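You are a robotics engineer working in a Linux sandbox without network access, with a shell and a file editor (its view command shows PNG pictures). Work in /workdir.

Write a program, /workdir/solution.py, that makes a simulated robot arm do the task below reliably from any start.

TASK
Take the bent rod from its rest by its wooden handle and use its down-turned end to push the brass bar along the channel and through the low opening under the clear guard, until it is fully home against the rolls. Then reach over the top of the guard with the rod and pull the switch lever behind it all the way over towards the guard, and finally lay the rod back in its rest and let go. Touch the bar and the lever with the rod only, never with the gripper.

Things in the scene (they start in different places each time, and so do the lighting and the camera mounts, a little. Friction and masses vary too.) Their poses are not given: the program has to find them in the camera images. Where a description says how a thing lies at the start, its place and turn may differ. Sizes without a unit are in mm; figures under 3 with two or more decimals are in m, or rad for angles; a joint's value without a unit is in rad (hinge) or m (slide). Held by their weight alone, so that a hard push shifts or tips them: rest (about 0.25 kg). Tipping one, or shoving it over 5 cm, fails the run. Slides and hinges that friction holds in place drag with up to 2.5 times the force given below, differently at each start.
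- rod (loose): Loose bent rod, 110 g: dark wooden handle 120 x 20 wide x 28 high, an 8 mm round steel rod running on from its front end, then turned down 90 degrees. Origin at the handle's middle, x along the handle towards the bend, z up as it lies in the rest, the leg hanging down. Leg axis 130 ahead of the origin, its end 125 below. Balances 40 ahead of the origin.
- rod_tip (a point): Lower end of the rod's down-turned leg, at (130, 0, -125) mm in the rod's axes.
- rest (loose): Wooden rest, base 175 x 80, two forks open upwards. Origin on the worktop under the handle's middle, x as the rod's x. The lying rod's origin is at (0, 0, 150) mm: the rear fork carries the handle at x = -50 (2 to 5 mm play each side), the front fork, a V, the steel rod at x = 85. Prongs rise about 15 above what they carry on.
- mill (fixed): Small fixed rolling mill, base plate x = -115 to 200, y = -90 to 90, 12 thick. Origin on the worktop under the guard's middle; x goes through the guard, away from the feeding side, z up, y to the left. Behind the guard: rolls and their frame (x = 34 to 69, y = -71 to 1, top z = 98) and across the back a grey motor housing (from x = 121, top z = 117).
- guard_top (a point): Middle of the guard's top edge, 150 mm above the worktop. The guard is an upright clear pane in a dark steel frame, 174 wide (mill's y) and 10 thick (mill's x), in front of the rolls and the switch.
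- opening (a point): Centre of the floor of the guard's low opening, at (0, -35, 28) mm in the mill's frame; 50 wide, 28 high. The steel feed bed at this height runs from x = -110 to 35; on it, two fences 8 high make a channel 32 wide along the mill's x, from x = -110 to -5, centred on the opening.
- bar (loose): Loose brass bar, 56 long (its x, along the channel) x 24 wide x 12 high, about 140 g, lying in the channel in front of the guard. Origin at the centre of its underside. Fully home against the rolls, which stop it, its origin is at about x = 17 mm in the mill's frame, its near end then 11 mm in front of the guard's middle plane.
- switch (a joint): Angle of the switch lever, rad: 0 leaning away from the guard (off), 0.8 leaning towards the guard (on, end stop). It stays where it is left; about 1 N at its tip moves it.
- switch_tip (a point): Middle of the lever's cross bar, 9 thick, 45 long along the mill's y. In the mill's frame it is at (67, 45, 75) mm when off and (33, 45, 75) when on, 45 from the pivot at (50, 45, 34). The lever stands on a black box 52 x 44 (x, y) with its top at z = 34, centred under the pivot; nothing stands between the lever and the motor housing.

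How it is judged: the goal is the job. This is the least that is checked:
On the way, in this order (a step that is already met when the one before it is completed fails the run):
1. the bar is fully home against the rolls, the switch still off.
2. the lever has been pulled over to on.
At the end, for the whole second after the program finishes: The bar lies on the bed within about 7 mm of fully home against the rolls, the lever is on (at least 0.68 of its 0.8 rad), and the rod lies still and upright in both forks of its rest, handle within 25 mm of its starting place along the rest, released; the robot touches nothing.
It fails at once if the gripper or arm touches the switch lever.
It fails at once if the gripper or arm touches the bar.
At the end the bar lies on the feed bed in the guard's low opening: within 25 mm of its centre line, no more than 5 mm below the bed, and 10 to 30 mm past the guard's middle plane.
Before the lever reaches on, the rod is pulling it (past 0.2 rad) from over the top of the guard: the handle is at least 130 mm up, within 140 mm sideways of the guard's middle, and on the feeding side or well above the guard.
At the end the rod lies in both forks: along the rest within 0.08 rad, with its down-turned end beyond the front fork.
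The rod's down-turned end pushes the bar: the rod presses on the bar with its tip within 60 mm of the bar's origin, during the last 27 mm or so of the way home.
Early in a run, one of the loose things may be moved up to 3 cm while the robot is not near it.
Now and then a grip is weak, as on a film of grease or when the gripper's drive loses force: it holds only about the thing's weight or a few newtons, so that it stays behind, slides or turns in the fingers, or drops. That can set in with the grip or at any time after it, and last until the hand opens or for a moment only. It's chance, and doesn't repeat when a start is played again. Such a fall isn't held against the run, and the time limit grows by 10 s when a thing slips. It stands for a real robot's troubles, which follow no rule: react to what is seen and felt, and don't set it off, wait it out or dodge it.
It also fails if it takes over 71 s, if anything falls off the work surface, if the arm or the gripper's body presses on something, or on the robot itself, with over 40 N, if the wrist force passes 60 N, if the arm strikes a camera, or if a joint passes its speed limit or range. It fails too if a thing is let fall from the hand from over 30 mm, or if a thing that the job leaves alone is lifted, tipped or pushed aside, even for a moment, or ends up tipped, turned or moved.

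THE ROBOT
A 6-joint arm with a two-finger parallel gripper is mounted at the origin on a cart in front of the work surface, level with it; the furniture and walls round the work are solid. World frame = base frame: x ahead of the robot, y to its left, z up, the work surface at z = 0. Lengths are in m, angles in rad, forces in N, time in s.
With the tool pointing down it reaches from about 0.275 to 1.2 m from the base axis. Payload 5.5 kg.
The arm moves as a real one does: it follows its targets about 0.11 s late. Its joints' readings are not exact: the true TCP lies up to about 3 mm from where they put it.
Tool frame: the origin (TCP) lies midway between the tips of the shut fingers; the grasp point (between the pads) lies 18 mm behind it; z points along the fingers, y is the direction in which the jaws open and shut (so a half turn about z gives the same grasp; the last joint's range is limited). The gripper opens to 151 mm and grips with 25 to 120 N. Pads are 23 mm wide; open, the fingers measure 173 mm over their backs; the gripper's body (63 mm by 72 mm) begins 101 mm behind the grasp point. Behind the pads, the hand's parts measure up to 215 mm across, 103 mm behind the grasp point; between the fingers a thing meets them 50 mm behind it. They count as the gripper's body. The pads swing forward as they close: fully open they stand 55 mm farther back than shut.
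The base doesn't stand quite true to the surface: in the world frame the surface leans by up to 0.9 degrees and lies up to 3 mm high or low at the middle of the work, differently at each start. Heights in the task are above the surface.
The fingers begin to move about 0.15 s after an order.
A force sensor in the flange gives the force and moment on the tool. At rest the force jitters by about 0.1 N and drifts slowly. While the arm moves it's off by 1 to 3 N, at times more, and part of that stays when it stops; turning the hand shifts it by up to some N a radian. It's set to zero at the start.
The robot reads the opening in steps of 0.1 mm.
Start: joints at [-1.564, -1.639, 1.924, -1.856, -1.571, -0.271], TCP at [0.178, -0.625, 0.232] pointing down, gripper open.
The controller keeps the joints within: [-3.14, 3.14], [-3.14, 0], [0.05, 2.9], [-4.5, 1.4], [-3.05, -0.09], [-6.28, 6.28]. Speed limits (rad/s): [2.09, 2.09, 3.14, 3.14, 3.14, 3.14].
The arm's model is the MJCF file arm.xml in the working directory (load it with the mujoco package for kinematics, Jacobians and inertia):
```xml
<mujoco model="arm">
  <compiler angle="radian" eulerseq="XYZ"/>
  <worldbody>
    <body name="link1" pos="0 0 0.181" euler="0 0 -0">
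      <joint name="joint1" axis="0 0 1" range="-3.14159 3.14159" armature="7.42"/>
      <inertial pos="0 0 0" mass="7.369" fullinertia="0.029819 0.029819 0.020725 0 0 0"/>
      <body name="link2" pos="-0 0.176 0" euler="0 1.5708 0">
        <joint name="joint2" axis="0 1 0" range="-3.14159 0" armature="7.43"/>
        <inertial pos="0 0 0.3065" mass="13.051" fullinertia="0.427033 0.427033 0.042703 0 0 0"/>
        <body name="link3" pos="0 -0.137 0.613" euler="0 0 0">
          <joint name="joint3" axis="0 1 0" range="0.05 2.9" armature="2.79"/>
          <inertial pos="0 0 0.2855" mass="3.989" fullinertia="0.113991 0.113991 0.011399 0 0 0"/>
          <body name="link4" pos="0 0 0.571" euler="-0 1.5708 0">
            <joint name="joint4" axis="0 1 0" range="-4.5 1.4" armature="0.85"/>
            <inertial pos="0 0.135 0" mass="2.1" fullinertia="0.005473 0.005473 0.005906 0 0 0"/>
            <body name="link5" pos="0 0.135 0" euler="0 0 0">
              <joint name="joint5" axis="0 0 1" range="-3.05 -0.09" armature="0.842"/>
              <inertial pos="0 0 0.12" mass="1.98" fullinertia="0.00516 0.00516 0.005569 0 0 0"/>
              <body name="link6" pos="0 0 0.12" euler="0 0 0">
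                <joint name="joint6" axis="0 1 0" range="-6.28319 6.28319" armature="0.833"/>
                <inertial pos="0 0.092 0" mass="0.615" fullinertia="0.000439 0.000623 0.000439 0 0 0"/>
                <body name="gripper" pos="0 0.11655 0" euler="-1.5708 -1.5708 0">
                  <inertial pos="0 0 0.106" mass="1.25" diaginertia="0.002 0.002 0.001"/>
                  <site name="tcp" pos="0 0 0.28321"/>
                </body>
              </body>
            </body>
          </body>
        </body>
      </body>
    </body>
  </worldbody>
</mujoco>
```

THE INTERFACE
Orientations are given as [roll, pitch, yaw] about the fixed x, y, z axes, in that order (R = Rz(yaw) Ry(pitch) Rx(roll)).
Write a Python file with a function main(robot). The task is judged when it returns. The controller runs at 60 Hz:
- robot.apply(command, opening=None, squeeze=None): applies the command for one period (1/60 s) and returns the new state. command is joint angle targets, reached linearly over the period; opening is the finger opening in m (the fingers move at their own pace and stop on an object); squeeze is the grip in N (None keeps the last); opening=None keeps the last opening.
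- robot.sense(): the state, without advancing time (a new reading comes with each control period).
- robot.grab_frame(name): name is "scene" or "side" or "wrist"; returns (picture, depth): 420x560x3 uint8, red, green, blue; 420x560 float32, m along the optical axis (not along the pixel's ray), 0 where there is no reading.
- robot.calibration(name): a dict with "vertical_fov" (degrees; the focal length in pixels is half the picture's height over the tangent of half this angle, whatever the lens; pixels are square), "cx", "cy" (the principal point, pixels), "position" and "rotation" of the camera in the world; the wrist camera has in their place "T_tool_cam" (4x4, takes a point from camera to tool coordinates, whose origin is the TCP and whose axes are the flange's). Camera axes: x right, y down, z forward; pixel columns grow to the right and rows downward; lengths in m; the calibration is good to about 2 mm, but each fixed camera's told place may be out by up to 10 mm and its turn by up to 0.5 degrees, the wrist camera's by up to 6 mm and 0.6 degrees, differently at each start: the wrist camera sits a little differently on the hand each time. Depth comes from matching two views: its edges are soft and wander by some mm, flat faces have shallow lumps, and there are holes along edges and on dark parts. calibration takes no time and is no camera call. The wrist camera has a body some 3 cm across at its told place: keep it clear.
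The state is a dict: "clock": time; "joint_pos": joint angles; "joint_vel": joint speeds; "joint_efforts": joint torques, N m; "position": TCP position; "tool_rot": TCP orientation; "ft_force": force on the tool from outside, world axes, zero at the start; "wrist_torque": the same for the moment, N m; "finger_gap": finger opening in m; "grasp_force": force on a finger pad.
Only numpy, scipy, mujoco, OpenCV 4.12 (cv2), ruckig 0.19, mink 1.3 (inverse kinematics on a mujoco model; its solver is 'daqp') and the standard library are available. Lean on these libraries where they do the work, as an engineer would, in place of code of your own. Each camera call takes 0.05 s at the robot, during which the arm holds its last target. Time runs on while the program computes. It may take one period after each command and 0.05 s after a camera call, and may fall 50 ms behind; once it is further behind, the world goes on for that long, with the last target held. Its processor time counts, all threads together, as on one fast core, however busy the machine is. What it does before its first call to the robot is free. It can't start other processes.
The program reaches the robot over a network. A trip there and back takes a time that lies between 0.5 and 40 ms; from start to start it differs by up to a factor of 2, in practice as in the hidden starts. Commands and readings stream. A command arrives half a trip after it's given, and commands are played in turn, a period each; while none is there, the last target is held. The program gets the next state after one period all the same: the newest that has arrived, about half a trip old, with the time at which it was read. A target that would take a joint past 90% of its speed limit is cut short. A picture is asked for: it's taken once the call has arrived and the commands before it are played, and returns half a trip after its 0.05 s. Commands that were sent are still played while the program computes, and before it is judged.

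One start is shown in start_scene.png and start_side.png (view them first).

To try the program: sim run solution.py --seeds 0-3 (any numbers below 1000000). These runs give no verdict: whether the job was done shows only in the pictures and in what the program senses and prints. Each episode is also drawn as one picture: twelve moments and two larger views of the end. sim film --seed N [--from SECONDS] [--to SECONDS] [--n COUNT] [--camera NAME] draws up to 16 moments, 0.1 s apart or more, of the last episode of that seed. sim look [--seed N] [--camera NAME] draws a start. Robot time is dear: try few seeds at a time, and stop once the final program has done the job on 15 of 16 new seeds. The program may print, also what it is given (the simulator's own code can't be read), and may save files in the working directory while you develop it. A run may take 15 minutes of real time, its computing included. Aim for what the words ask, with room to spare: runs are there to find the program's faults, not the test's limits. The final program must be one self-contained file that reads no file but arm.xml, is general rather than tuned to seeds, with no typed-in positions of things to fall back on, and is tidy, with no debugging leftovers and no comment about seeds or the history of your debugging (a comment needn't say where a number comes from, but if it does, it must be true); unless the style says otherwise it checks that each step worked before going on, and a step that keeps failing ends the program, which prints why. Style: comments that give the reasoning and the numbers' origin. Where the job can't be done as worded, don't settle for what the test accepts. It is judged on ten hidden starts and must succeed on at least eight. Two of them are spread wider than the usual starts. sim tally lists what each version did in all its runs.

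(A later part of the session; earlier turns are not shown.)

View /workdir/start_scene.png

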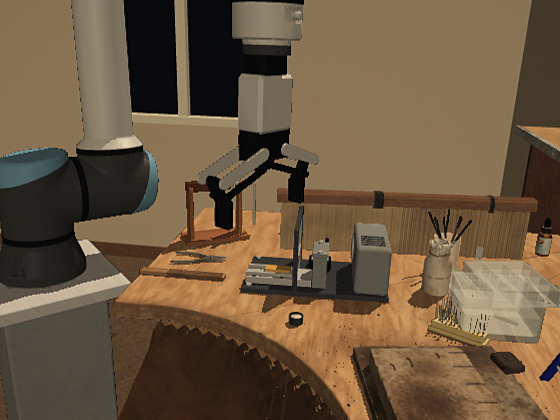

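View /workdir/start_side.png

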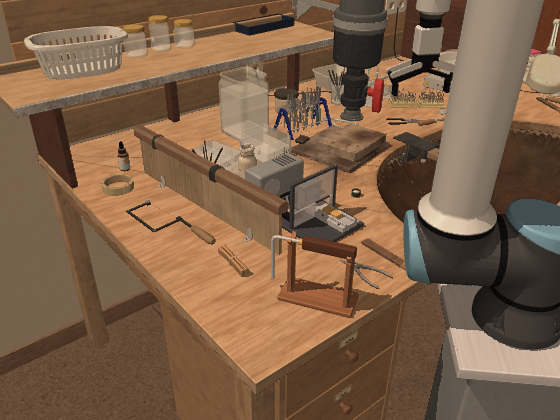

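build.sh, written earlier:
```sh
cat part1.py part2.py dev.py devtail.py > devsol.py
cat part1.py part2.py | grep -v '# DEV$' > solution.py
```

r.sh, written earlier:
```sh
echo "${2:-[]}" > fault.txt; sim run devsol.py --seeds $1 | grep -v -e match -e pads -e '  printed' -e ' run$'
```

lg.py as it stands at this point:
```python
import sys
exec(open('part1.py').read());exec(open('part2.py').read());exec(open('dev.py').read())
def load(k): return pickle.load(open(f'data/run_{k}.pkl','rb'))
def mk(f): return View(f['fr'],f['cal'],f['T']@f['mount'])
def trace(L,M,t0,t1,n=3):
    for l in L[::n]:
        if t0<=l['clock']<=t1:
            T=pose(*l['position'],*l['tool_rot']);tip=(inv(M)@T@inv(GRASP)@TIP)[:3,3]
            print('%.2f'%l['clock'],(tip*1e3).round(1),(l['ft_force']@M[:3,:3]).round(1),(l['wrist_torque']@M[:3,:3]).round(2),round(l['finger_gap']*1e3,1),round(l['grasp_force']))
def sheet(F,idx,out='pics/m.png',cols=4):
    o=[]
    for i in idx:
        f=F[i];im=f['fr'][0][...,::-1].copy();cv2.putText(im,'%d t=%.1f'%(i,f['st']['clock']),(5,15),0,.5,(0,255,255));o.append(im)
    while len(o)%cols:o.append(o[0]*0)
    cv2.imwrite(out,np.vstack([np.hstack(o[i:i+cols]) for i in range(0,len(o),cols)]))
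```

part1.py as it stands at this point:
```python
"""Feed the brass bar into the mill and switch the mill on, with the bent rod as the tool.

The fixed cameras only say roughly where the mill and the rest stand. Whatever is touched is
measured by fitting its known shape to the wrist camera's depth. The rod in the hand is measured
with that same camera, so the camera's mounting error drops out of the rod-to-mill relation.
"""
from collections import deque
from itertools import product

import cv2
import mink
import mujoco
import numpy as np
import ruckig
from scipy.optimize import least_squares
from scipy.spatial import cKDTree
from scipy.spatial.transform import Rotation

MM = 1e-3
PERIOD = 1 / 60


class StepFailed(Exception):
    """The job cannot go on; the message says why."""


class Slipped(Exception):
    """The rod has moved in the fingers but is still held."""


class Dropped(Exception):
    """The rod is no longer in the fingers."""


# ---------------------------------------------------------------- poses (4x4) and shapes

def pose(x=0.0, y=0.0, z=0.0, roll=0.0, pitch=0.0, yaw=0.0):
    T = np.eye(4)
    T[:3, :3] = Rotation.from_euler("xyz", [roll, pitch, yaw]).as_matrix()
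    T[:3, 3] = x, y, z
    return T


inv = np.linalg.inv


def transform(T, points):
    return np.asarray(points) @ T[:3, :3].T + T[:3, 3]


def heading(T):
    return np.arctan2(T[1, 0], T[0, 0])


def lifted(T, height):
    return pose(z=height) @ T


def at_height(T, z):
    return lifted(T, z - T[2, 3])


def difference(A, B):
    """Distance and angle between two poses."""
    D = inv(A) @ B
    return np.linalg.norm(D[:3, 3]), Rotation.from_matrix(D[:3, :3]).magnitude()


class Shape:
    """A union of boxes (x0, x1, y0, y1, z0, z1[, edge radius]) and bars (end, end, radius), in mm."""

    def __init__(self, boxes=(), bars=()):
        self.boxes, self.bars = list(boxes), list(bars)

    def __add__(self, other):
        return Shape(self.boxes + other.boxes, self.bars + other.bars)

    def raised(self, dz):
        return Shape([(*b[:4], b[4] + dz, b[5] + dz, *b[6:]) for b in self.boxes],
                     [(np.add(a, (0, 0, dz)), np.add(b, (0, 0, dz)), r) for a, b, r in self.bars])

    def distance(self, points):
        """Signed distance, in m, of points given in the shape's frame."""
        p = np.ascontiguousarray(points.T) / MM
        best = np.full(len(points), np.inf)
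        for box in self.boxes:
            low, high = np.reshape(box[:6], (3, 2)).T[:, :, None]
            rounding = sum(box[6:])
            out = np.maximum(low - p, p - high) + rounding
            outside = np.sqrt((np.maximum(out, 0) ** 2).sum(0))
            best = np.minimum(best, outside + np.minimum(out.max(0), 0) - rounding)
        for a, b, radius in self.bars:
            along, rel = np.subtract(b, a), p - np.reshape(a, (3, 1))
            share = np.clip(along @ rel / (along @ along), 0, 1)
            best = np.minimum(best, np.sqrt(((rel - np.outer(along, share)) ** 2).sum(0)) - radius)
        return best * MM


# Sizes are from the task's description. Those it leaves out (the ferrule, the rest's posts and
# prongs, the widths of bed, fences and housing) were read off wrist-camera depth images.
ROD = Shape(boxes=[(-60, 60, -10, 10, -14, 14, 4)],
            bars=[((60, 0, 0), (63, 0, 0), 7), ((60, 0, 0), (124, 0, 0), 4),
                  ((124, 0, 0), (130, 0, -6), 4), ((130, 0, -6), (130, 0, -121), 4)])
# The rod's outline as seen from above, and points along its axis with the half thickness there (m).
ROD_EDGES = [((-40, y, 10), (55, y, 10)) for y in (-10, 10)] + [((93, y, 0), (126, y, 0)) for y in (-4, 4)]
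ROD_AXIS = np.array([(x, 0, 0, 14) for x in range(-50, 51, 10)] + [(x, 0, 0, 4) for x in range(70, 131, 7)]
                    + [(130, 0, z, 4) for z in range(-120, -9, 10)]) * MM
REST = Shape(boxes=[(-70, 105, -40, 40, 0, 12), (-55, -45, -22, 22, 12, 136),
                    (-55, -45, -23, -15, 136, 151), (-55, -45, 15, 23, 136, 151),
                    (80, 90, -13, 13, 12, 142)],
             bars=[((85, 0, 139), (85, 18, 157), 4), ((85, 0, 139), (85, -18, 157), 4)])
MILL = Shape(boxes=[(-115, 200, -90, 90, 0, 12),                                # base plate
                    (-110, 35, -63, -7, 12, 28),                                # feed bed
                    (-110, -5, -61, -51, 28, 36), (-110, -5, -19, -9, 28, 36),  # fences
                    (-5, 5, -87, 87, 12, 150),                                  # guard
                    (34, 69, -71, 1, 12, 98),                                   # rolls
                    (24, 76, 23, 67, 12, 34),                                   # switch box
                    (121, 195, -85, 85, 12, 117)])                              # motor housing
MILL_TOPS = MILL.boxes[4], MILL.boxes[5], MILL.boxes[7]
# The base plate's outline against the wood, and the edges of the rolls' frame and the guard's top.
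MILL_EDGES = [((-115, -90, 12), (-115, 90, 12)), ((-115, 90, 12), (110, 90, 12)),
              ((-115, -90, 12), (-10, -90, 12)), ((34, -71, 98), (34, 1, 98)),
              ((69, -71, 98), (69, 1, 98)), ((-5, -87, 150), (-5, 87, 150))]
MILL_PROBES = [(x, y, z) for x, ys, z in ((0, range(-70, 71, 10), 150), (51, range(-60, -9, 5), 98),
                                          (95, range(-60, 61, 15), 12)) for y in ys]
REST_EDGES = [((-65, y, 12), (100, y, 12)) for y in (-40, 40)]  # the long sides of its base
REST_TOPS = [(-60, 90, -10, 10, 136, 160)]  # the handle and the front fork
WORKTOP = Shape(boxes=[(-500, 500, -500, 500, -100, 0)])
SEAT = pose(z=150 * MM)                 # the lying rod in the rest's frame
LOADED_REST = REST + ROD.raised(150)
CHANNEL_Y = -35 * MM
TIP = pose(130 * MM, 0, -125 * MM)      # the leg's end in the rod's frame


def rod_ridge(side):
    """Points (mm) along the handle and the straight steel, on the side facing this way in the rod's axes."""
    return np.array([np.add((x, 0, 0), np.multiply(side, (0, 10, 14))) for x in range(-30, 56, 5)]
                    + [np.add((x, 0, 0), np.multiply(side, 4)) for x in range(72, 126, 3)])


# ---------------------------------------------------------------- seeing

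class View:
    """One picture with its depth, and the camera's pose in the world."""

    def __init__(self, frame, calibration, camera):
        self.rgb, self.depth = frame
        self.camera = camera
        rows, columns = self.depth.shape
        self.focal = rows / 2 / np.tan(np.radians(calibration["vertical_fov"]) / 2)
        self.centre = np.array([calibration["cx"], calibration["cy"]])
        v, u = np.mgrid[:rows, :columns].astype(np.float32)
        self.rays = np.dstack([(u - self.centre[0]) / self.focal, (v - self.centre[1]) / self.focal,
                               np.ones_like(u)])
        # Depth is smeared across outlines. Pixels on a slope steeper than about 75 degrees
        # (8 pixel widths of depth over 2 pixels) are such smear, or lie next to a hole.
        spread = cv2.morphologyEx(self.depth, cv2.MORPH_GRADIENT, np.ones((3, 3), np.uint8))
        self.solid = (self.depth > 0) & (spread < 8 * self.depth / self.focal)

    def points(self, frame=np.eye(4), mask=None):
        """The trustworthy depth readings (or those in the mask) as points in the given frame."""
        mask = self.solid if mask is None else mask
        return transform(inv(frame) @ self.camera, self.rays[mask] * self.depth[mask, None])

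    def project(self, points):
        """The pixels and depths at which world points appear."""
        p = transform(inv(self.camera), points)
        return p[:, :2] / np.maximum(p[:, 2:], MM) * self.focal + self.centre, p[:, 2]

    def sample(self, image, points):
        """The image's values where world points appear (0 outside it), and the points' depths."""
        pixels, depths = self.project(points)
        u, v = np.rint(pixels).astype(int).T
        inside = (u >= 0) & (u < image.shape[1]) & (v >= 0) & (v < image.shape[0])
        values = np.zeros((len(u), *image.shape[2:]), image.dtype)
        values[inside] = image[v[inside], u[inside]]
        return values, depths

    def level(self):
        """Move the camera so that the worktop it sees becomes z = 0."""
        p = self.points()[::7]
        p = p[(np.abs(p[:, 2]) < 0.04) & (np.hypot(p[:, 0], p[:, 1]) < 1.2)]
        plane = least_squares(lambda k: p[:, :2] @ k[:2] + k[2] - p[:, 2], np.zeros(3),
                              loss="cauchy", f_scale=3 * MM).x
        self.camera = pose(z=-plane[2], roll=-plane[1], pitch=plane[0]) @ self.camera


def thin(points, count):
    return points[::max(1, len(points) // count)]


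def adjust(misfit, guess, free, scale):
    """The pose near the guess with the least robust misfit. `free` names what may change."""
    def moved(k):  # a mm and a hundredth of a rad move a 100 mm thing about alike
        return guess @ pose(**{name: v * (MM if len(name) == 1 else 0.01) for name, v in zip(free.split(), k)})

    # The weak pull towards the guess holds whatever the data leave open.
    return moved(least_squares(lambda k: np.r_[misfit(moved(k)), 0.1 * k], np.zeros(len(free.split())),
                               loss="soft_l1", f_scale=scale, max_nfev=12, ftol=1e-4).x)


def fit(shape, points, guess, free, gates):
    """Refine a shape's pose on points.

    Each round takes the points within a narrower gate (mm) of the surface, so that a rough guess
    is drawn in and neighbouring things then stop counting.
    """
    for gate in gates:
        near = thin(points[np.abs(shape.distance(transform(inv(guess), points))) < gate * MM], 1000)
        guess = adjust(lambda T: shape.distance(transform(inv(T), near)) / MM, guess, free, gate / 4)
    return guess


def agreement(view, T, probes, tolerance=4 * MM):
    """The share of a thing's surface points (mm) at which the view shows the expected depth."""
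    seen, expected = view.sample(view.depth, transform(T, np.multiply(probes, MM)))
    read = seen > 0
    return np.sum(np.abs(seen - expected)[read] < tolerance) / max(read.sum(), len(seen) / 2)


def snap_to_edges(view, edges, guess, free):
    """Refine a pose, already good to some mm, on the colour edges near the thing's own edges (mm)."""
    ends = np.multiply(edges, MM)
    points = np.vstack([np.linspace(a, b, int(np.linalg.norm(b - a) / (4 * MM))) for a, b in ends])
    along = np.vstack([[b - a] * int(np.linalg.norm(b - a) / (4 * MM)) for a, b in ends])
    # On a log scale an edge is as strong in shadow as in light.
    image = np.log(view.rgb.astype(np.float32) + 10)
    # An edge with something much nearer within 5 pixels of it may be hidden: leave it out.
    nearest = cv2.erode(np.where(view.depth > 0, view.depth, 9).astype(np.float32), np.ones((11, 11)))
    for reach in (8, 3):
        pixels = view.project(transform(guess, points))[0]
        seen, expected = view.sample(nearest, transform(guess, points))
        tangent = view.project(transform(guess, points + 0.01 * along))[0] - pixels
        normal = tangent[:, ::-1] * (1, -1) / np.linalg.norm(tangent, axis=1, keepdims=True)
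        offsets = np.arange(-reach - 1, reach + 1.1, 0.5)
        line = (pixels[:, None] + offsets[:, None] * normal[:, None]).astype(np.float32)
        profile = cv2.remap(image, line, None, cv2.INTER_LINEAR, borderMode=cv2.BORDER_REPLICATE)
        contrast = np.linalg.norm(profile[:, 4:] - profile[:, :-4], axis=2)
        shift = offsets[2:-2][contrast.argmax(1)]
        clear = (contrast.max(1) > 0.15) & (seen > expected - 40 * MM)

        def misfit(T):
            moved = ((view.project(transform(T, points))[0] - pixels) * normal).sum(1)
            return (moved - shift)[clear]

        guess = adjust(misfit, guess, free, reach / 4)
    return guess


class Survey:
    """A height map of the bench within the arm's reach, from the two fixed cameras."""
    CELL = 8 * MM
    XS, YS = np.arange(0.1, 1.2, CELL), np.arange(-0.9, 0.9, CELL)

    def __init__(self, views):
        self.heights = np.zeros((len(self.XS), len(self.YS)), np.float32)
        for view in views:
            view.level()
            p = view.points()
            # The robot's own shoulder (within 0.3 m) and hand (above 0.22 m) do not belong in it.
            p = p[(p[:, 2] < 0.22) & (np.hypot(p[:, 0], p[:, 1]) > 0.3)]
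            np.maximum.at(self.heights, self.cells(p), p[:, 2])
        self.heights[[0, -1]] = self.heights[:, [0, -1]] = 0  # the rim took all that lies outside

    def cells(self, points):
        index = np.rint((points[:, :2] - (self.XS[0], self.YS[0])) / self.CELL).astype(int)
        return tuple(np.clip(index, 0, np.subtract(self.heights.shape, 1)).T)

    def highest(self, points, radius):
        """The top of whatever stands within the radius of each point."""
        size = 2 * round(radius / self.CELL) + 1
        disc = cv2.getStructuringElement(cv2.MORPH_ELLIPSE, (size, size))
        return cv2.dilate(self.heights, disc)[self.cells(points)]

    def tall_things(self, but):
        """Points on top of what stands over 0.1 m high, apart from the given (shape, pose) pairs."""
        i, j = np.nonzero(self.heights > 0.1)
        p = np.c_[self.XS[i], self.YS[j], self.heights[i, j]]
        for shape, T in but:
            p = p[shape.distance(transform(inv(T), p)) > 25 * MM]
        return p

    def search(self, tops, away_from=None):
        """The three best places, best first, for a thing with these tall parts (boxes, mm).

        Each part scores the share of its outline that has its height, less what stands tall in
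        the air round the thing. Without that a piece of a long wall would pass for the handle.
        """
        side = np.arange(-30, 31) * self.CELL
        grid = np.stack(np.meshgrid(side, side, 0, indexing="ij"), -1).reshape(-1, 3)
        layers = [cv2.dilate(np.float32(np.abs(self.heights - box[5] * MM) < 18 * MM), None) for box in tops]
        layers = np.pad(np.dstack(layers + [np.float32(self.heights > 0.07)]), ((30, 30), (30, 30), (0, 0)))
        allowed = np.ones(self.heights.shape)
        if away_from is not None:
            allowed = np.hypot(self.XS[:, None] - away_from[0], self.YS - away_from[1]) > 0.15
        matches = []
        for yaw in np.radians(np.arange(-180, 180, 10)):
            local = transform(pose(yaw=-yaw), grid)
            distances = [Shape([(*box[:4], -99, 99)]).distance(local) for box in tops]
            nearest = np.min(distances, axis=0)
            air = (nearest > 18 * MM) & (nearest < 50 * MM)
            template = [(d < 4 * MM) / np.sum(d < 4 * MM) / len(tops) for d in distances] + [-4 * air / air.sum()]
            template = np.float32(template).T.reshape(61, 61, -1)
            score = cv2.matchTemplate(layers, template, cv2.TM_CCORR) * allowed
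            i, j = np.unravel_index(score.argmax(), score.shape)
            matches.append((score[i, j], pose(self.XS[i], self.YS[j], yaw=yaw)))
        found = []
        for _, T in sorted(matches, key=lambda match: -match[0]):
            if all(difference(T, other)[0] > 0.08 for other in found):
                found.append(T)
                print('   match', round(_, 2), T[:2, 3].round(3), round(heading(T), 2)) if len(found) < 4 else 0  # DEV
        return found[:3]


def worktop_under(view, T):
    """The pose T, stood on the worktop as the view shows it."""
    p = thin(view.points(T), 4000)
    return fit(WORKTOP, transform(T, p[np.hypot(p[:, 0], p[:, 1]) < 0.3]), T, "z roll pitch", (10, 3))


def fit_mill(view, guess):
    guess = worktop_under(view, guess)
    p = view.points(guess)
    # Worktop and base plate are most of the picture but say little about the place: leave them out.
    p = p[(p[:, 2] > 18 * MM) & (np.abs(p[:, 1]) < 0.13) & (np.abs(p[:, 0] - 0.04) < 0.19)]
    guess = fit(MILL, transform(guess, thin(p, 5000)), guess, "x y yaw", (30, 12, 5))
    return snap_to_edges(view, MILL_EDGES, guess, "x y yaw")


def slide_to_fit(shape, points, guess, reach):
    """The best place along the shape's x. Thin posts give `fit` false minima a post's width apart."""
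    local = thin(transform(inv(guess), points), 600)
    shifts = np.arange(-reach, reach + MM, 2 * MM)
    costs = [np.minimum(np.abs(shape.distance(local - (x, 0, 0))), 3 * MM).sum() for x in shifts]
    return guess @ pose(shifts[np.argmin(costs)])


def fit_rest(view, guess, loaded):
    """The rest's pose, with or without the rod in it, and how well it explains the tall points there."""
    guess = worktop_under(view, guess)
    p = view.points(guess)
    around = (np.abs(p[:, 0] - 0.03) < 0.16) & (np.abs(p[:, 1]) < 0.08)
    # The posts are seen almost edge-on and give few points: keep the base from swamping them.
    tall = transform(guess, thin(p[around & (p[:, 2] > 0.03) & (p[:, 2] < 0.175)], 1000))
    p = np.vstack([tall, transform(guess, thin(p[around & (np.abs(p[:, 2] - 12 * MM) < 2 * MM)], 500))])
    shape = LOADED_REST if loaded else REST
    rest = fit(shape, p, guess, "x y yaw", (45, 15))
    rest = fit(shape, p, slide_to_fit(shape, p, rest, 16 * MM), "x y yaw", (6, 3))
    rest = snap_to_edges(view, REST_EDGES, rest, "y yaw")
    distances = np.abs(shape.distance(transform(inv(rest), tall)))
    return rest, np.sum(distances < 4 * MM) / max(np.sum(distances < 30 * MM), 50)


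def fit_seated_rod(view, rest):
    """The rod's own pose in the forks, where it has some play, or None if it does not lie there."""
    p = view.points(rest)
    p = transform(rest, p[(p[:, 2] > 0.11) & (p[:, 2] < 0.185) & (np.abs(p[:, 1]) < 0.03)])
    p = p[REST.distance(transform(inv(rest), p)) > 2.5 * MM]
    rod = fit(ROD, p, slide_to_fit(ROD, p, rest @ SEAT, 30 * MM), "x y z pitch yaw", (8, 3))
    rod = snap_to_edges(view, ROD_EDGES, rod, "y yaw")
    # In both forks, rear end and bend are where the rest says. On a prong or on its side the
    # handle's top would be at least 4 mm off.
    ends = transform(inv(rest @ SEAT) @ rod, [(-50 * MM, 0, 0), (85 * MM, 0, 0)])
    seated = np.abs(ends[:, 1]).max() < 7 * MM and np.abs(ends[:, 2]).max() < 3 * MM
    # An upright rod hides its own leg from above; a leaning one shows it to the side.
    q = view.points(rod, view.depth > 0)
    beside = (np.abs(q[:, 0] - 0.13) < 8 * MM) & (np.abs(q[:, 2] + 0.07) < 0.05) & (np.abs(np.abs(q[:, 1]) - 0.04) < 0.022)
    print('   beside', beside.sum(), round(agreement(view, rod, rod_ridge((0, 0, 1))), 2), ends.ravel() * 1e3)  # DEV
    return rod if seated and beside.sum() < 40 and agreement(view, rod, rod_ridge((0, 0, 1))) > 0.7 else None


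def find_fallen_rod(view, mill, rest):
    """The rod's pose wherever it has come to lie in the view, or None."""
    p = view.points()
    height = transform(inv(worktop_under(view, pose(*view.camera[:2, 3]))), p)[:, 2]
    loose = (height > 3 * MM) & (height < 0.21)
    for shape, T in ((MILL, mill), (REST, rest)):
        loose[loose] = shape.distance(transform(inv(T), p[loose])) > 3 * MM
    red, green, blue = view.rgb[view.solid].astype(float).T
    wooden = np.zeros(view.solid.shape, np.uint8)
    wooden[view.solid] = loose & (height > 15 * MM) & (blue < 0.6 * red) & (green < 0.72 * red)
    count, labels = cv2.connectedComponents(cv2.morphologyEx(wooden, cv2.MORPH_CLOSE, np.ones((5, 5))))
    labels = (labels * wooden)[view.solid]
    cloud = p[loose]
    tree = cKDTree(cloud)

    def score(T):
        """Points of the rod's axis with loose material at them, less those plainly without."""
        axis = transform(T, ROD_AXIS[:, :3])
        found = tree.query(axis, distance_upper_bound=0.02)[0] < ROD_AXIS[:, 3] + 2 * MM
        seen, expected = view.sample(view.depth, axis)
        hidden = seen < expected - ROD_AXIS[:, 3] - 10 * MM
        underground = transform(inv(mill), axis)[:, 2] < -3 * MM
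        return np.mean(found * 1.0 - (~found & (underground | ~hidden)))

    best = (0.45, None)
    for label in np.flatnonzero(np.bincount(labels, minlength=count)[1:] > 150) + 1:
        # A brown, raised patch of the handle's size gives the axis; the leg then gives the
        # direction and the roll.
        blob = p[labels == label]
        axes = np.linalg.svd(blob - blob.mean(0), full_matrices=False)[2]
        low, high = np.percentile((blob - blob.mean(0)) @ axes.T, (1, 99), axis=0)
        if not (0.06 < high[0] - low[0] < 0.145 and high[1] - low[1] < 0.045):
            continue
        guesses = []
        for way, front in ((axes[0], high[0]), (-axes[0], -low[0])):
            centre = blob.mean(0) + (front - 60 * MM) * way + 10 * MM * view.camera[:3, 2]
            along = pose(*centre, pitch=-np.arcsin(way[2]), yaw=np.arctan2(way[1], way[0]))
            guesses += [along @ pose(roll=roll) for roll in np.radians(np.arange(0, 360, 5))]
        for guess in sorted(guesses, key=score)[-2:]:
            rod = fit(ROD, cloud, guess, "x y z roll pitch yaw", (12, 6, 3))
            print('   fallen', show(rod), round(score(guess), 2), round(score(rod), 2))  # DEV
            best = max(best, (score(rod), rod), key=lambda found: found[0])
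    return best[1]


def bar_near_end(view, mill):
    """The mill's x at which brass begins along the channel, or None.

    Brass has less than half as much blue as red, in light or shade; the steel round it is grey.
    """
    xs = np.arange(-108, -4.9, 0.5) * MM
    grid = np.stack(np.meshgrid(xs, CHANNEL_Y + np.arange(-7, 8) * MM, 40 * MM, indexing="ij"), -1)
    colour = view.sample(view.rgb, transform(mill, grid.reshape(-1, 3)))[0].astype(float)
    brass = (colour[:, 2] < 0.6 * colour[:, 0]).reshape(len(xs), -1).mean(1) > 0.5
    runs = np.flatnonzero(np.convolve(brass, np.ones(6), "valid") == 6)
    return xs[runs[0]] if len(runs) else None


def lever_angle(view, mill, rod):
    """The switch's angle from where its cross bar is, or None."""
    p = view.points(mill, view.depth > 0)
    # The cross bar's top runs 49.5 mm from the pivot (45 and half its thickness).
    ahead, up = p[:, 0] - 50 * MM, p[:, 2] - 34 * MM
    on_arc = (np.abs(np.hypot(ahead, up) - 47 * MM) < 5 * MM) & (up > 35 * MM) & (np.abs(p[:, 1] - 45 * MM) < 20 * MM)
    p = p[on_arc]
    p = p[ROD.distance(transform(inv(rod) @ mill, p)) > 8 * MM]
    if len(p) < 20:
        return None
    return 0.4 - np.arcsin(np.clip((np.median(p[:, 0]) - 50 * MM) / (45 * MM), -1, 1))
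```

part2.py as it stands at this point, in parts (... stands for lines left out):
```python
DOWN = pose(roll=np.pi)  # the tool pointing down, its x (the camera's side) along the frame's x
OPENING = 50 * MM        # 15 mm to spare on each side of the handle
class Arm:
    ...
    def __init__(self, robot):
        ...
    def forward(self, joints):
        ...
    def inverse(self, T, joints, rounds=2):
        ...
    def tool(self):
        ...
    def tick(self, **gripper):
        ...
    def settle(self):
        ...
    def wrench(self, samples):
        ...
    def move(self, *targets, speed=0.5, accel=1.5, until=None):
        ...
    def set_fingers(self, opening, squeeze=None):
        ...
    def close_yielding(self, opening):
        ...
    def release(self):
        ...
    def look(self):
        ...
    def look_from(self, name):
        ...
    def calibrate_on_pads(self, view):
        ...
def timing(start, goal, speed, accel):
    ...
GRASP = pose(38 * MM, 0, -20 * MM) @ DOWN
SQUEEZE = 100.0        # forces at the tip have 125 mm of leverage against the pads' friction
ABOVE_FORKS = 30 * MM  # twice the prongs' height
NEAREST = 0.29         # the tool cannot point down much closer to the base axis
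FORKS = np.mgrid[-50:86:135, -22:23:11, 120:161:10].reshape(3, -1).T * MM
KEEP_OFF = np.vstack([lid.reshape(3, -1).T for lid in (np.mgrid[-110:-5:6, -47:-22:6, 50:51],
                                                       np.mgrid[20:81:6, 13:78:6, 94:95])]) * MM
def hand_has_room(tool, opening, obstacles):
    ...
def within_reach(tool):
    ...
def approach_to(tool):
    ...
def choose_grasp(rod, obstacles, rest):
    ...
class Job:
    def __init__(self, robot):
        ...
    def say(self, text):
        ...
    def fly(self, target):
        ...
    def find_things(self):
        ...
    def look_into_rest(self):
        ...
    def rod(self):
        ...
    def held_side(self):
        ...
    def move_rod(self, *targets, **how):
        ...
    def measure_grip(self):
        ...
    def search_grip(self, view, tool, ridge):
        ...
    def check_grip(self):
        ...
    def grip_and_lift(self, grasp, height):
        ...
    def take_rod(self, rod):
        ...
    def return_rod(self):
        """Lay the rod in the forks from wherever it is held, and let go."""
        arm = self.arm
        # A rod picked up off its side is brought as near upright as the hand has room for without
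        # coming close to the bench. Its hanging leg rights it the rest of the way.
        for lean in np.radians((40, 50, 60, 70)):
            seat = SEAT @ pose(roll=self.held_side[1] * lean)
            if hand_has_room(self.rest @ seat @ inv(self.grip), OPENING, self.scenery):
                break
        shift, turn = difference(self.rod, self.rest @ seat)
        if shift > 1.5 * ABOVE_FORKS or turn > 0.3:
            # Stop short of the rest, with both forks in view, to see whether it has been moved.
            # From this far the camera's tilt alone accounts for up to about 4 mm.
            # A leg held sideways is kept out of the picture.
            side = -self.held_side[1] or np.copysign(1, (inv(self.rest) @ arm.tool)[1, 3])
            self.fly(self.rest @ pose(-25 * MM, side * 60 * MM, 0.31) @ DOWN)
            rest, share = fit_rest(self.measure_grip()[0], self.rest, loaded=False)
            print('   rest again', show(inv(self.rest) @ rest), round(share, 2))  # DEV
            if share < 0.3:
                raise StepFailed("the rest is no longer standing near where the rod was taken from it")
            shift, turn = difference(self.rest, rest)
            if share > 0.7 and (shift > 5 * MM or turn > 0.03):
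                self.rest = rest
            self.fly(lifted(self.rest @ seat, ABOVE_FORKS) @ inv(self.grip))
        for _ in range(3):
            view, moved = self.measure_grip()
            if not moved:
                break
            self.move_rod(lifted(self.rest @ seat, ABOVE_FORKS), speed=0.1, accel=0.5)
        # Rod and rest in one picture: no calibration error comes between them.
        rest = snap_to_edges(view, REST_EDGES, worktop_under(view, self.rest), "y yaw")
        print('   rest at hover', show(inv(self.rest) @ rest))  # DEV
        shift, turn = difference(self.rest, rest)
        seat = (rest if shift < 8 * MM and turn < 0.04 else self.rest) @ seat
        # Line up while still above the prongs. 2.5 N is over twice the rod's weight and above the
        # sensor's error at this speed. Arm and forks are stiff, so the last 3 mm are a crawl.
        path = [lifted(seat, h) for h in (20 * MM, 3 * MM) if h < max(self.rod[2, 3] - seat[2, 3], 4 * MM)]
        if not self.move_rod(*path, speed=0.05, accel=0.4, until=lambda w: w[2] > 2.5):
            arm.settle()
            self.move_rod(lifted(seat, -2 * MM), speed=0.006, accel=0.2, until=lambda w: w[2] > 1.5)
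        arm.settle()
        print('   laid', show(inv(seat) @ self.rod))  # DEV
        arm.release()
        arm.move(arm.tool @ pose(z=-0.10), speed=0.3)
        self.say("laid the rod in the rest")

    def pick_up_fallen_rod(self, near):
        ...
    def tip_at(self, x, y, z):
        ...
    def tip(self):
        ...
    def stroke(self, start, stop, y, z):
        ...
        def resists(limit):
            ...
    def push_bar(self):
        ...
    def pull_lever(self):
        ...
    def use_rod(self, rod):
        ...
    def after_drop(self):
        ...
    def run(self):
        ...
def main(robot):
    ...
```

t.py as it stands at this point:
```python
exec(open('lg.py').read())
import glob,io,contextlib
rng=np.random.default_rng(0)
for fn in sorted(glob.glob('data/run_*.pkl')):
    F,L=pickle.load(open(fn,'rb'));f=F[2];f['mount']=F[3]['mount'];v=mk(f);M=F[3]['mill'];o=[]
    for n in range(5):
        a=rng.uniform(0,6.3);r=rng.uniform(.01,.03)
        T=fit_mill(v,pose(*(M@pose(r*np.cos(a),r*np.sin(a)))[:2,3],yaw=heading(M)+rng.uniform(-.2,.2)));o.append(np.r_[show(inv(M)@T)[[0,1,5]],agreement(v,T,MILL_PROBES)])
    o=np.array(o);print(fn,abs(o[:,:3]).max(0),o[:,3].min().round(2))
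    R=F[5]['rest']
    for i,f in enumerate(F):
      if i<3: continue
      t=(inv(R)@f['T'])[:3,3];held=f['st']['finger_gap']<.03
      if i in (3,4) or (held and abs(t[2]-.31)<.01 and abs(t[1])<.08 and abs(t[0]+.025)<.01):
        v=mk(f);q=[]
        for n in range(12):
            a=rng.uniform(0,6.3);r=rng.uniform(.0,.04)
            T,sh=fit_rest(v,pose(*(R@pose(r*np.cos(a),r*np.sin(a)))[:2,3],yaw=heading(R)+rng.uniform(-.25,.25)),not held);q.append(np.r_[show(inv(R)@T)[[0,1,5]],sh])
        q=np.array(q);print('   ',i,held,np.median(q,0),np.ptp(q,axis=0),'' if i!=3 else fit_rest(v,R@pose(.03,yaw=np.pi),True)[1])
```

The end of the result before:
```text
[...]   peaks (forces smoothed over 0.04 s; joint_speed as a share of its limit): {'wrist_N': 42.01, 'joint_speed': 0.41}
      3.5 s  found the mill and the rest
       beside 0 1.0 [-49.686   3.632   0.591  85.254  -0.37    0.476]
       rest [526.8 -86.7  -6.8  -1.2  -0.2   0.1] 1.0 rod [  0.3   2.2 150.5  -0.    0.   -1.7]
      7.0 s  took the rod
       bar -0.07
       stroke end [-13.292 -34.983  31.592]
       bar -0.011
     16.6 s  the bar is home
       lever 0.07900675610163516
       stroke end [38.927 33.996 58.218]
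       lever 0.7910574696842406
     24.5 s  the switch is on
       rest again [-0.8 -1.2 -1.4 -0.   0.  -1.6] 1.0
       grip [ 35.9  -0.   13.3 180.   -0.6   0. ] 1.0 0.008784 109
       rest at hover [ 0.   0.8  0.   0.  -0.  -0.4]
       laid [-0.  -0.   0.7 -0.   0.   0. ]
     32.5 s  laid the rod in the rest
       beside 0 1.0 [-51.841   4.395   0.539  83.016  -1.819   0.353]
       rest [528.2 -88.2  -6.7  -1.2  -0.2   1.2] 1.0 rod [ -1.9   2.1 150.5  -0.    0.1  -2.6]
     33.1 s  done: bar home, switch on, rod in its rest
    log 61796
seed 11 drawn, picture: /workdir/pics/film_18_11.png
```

```bash
cd /workdir; python - <<'E'
exec(open('lg.py').read())
F,L=load('61796');o=[]
for i,loaded in ((4,True),(len(F)-4,False),(len(F)-1,True)):
    v=mk(F[i]);R,sh=fit_rest(v,F[5]['rest'],loaded)
    c=int(v.project(R[None,:3,3]+[0,0,.07])[0][0,0]*3)
    o.append(np.vstack([overlay(v,it,3)[100:1000,c-280:c+280] for it in ([(REST,R,(255,255,0))],[])]))
cv2.imwrite('pics/m.png',np.hstack(o))
E
```

View /workdir/pics/m.png

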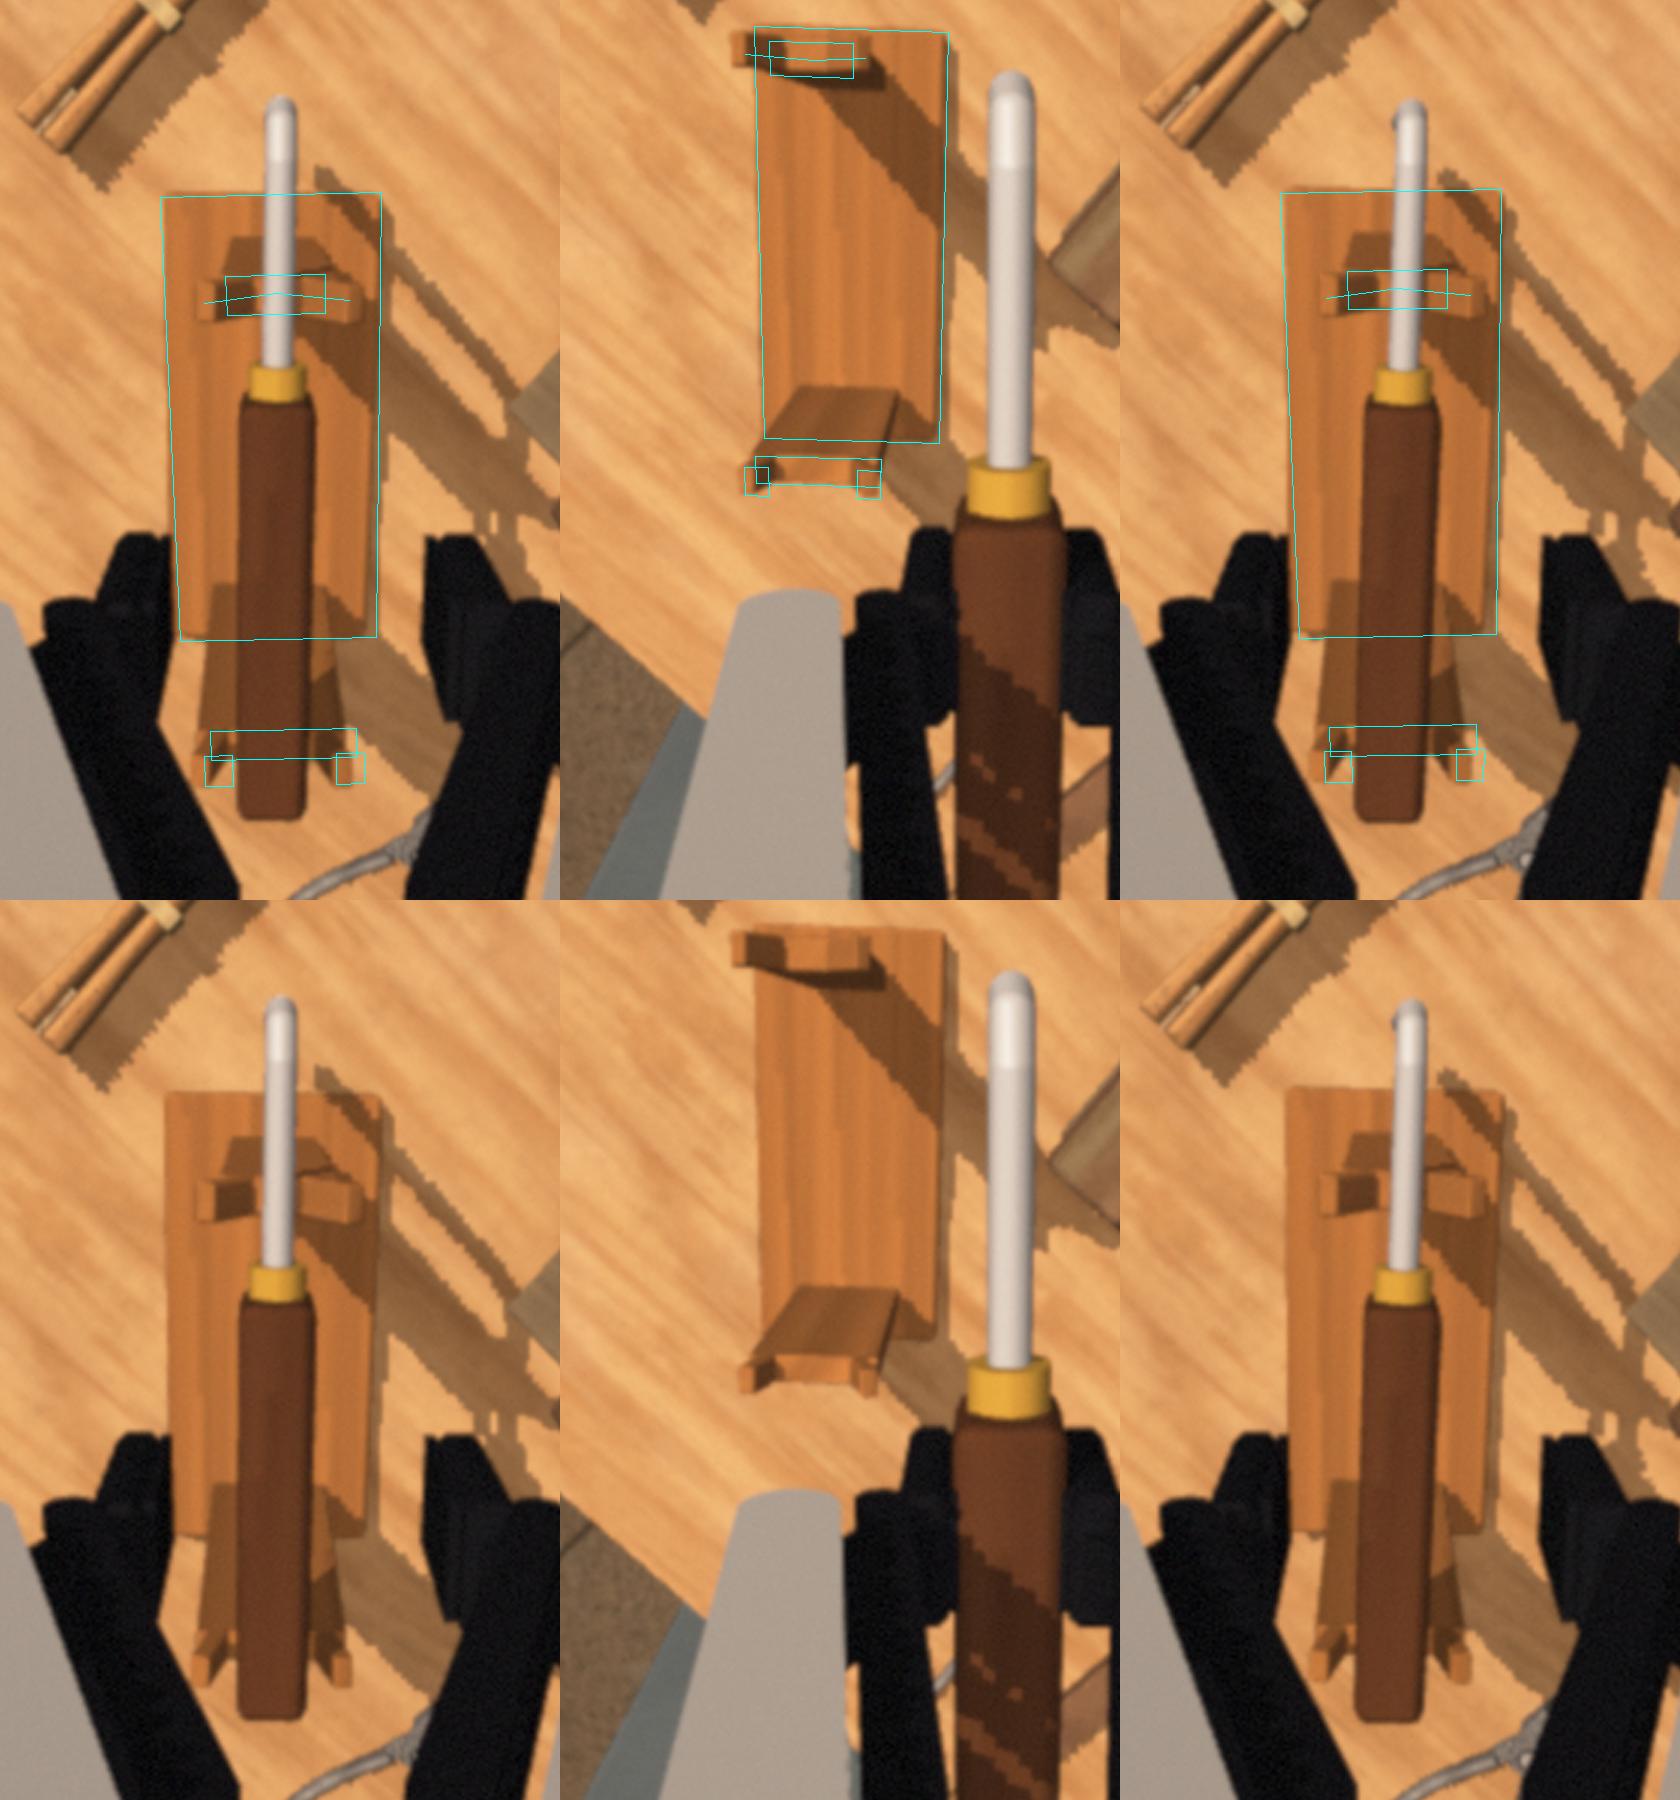

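```bash
cd /workdir; python - <<'E'
def rep(a,b):
    global s
    assert s.count(a)==1,(s.count(a),a)
    s=s.replace(a,b)
s=open('part1.py').read()
rep("def snap_to_edges(view, edges, guess, free):","def snap_to_edges(view, edges, guess, free, hue_only=False):")
rep('''    image = np.log(view.rgb.astype(np.float32) + 10)
''','''    image = np.log(view.rgb.astype(np.float32) + 10)
    if hue_only:  # for wood on wood, where the thing's own shadow has the stronger edge
        image = cv2.transform(image, np.eye(3) - 1 / 3)
''')
rep("contrast.max(1) > 0.15","contrast.max(1) > 0.1")
rep('REST_EDGES, rest, "y yaw")','REST_EDGES, rest, "y yaw", hue_only=True)')
open('part1.py','w').write(s)
s=open('part2.py').read()
rep('worktop_under(view, self.rest), "y yaw")','worktop_under(view, self.rest), "y yaw", hue_only=True)')
rep('''            self.fly(lifted(self.rest @ seat, ABOVE_FORKS) @ inv(self.grip))
''','''            # High enough that a rod which has slid down to the finger tips (34 mm) still clears the prongs.
            self.fly(lifted(self.rest @ seat, 52 * MM) @ inv(self.grip))
''')
rep('''        path = [lifted(seat, h) for h in (20 * MM, 3 * MM) if h < max(self.rod[2, 3] - seat[2, 3], 4 * MM)]
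        if not self.move_rod(*path, speed=0.05''','''        if self.rod[2, 3] - seat[2, 3] > 22 * MM:
            self.move_rod(lifted(seat, 22 * MM), speed=0.1, accel=0.6, until=lambda w: w[2] > 5)
        if not self.move_rod(lifted(seat, 3 * MM), speed=0.04''')
open('part2.py','w').write(s)
E
cat > t.py <<'E'
exec(open('lg.py').read())
import glob,io,contextlib
for fn in sorted(glob.glob('data/run_*.pkl')):
    F,L=pickle.load(open(fn,'rb'));v=mk(F[4]);R,_=fit_rest(v,F[5]['rest'],True)
    with contextlib.redirect_stdout(io.StringIO()): r=fit_seated_rod(v,R)
    print(fn,'rod',show(inv(R)@r)[[0,1,5]],'at lift',show(inv(R)@snap_to_edges(mk(F[5]),REST_EDGES,worktop_under(mk(F[5]),R@pose(0,.003,yaw=.02)),'y yaw',True))[[1,5]],end=' ')
    v=mk(F[-1]);R,_=fit_rest(v,F[-1]['rest'],True)
    with contextlib.redirect_stdout(io.StringIO()): r=fit_seated_rod(v,R)
    print('end',show(inv(R)@r)[[0,1,5]])
E
export OMP_NUM_THREADS=1 OPENBLAS_NUM_THREADS=1; python t.py;  sh build.sh; sh r.sh 12 "[[25.6,.35,.03]]" | grep -v -e beside;  sh r.sh 13 "[[7.7,.35,.03]]" | grep -v -e beside
```

```text
data/run_03027.pkl rod [-0.  -0.4  0.4] at lift [-0.2  0.5] end [ 1.  -1.5  0.3]
data/run_274.6253.pkl rod [-0.2  0.   0. ] at lift [-0.4 -0. ] end [-0.4  1.6  0.3]
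data/run_61796.pkl rod [ 0.1 -0.1  0.3] at lift [0.5 0.4] end [-2.  -0.5 -0.4]
data/run_69586.pkl rod [ 0.5 -0.4  0.4] at lift [0.1 0.2] end [-0.  -1.  -0.2]
data/run_75992.pkl rod [-0.6  0.   0.1] at lift [0. 0.] end [-0.4 -0.2  0. ]
data/run_81935.pkl rod [ 0.4 -0.1  0.3] at lift [-0.2  0.6] end [ 0.5 -0.9  0.8]
data/run_94140.pkl rod [-0.5 -0.4  0.1] at lift [-0.3  0.7] end [-1.3 -3.5  0.3]
seed 12: ran (61.18 s, 1.91 s of it while the program computed)
  peaks (forces smoothed over 0.04 s; joint_speed as a share of its limit): {'wrist_N': 6.3, 'joint_speed': 0.62}
      3.7 s  found the mill and the rest
       rest [540.2  66.2   4.2  -0.5  -0.5  -1.2] 1.0 rod [  0.4   0.1 149.6   0.    0.1   0.2]
      7.2 s  took the rod
       bar -0.0685
       stroke end [-13.663 -34.884  31.608]
       bar -0.0125
     17.1 s  the bar is home
       lever 0.09204066227005214
       stroke end [37.883 33.989 58.279]
       lever 0.8068586003163687
     25.4 s  the switch is on
     26.3 s  the rod is out of the fingers
       fallen [ 554.  -194.7  153.9   -9.5    0.   -41. ] 0.19 0.22
       fallen [ 554.8 -195.5  153.7   -9.    -0.2  -40.8] 0.19 0.22
       fallen [ 389.  -344.9   69.1    2.1  -48.7  -49.1] 0.56 0.78
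       fallen [ 388.4 -345.3   69.    -2.4  -48.5  -46.7] 0.56 0.78
       fallen [ 559.1 -197.8  151.     1.8    6.1  -41.7] 0.34 0.5
       fallen [ 559.2 -197.9  151.     2.4    6.4  -41.8] 0.41 0.5
       fallen [ 391.4 -343.4   69.1   -0.9  -48.9  -47.8] 0.53 0.97
       fallen [ 391.3 -343.4   69.1   -0.9  -48.9  -47.7] 0.56 0.97
       grasp [ 23.9   0.  -14.1 180.   45.    0. ] 0.05 [ 408.9 -363.1   77.8  179.4   -3.9  -48.4]
     34.6 s  picked the rod up
       rest again [-0.1 -1.8  0.1  0.   0.1  0.3] 1.0
       rest at hover [-0.  -2.1 -1.  -0.6  0.1  0.8]
       laid [-0.   0.  -0.4  0.   0.   0. ]
     42.9 s  laid the rod in the rest
       rest [540.5  66.3   4.2  -0.5  -0.6  -1.1] 1.0 rod [ -1.1  -0.6 149.5   0.    0.2   0.1]
     46.6 s  took the rod
       bar -0.0125
     49.8 s  the bar is home
       lever 0.8131746569486908
     51.5 s  the switch is on
       rest again [-0.4 -1.9  0.1 -0.   0.1  0.3] 1.0
       rest at hover [-0.  -0.5 -0.2 -0.   0.   0.4]
       laid [ 0.   0.  -0.6 -0.  -0.   0. ]
     59.2 s  laid the rod in the rest
       rest [540.1  66.3   4.2  -0.5  -0.6  -1.3] 1.0 rod [  0.1  -0.6 149.5   0.    0.1   0.5]
     59.6 s  done: bar home, switch on, rod in its rest
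    log 93137
seed 12 drawn, picture: /workdir/pics/film_19_12.png
seed 13: ran (51.16 s, 1.91 s of it while the program computed)
  peaks (forces smoothed over 0.04 s; joint_speed as a share of its limit): {'wrist_N': 7.04, 'joint_speed': 0.43}
      3.5 s  found the mill and the rest
       rest [541.  -76.4   3.2  -0.3   0.2   7.4] 1.0 rod [ -0.6   0.1 149.9   0.    0.1   0.3]
      7.2 s  took the rod
      8.4 s  the rod is out of the fingers
       fallen [ 558.8 -189.4  151.9    0.1   -0.1  -41.9] 0.09 0.22
       fallen [ 558.3 -189.   151.9    0.4   -0.1  -42. ] 0.09 0.16
       fallen [ 560.4 -191.5  151.9    0.4   -0.1  -42. ] 0.16 0.22
       fallen [ 562.9 -193.8  151.9    0.4    0.   -42. ] 0.16 0.22
       fallen [542.  -76.9 153.   -2.8   0.8   6. ] 0.53 0.5
       fallen [542.  -76.9 153.   -2.8   0.8   6. ] 0.53 0.5
       fallen [ 610.3 -224.5  151.7    0.7   -0.   -39.3] 0.41 0.5
       fallen [ 609.9 -224.2  151.8    0.8    0.   -39.4] 0.47 0.5
       fallen [540.3 -73.9 153.   -2.5   0.3   5.3] 0.59 0.59
       fallen [540.3 -73.9 153.   -2.5   0.3   5.3] 0.66 0.59
       grasp [ 38.   0. -20. 180.   0.   0.] 0.05 [578.1 -71.2 132.8 177.5   0.3   5.3]
     16.7 s  picked the rod up
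       rest at hover [ 0.   0.1  0.1 -0.  -0.   0.6]
       laid [-0.   0.  -0.4  0.   0.   0. ]
     20.1 s  laid the rod in the rest
       rest [540.9 -76.3   3.2  -0.4   0.2   7.4] 1.0 rod [ -0.2  -1.7 149.9   0.    0.1   0.9]
     23.1 s  took the rod
       bar -0.07200000000000001
       stroke end [-14.599 -34.949  31.54 ]
       bar -0.0125
     32.8 s  the bar is home
       lever 0.08718887473804082
       stroke end [38.076 33.996 58.26 ]
       lever 0.797396957366554
     41.9 s  the switch is on
       rest again [ 1.  -2.5 -0.4  0.   0.1  0.6] 1.0
       rest at hover [-0.   0.  -0.1  0.   0.   0.5]
       laid [-0.1  0.1 -0.1  0.   0.   0. ]
     49.1 s  laid the rod in the rest
       rest [541.3 -76.5   3.2  -0.3   0.2   7.6] 1.0 rod [  0.2  -1.3 149.9   0.    0.1  -0. ]
     49.5 s  done: bar home, switch on, rod in its rest
    log 25962
seed 13 drawn, picture: /workdir/pics/film_20_13.png
```

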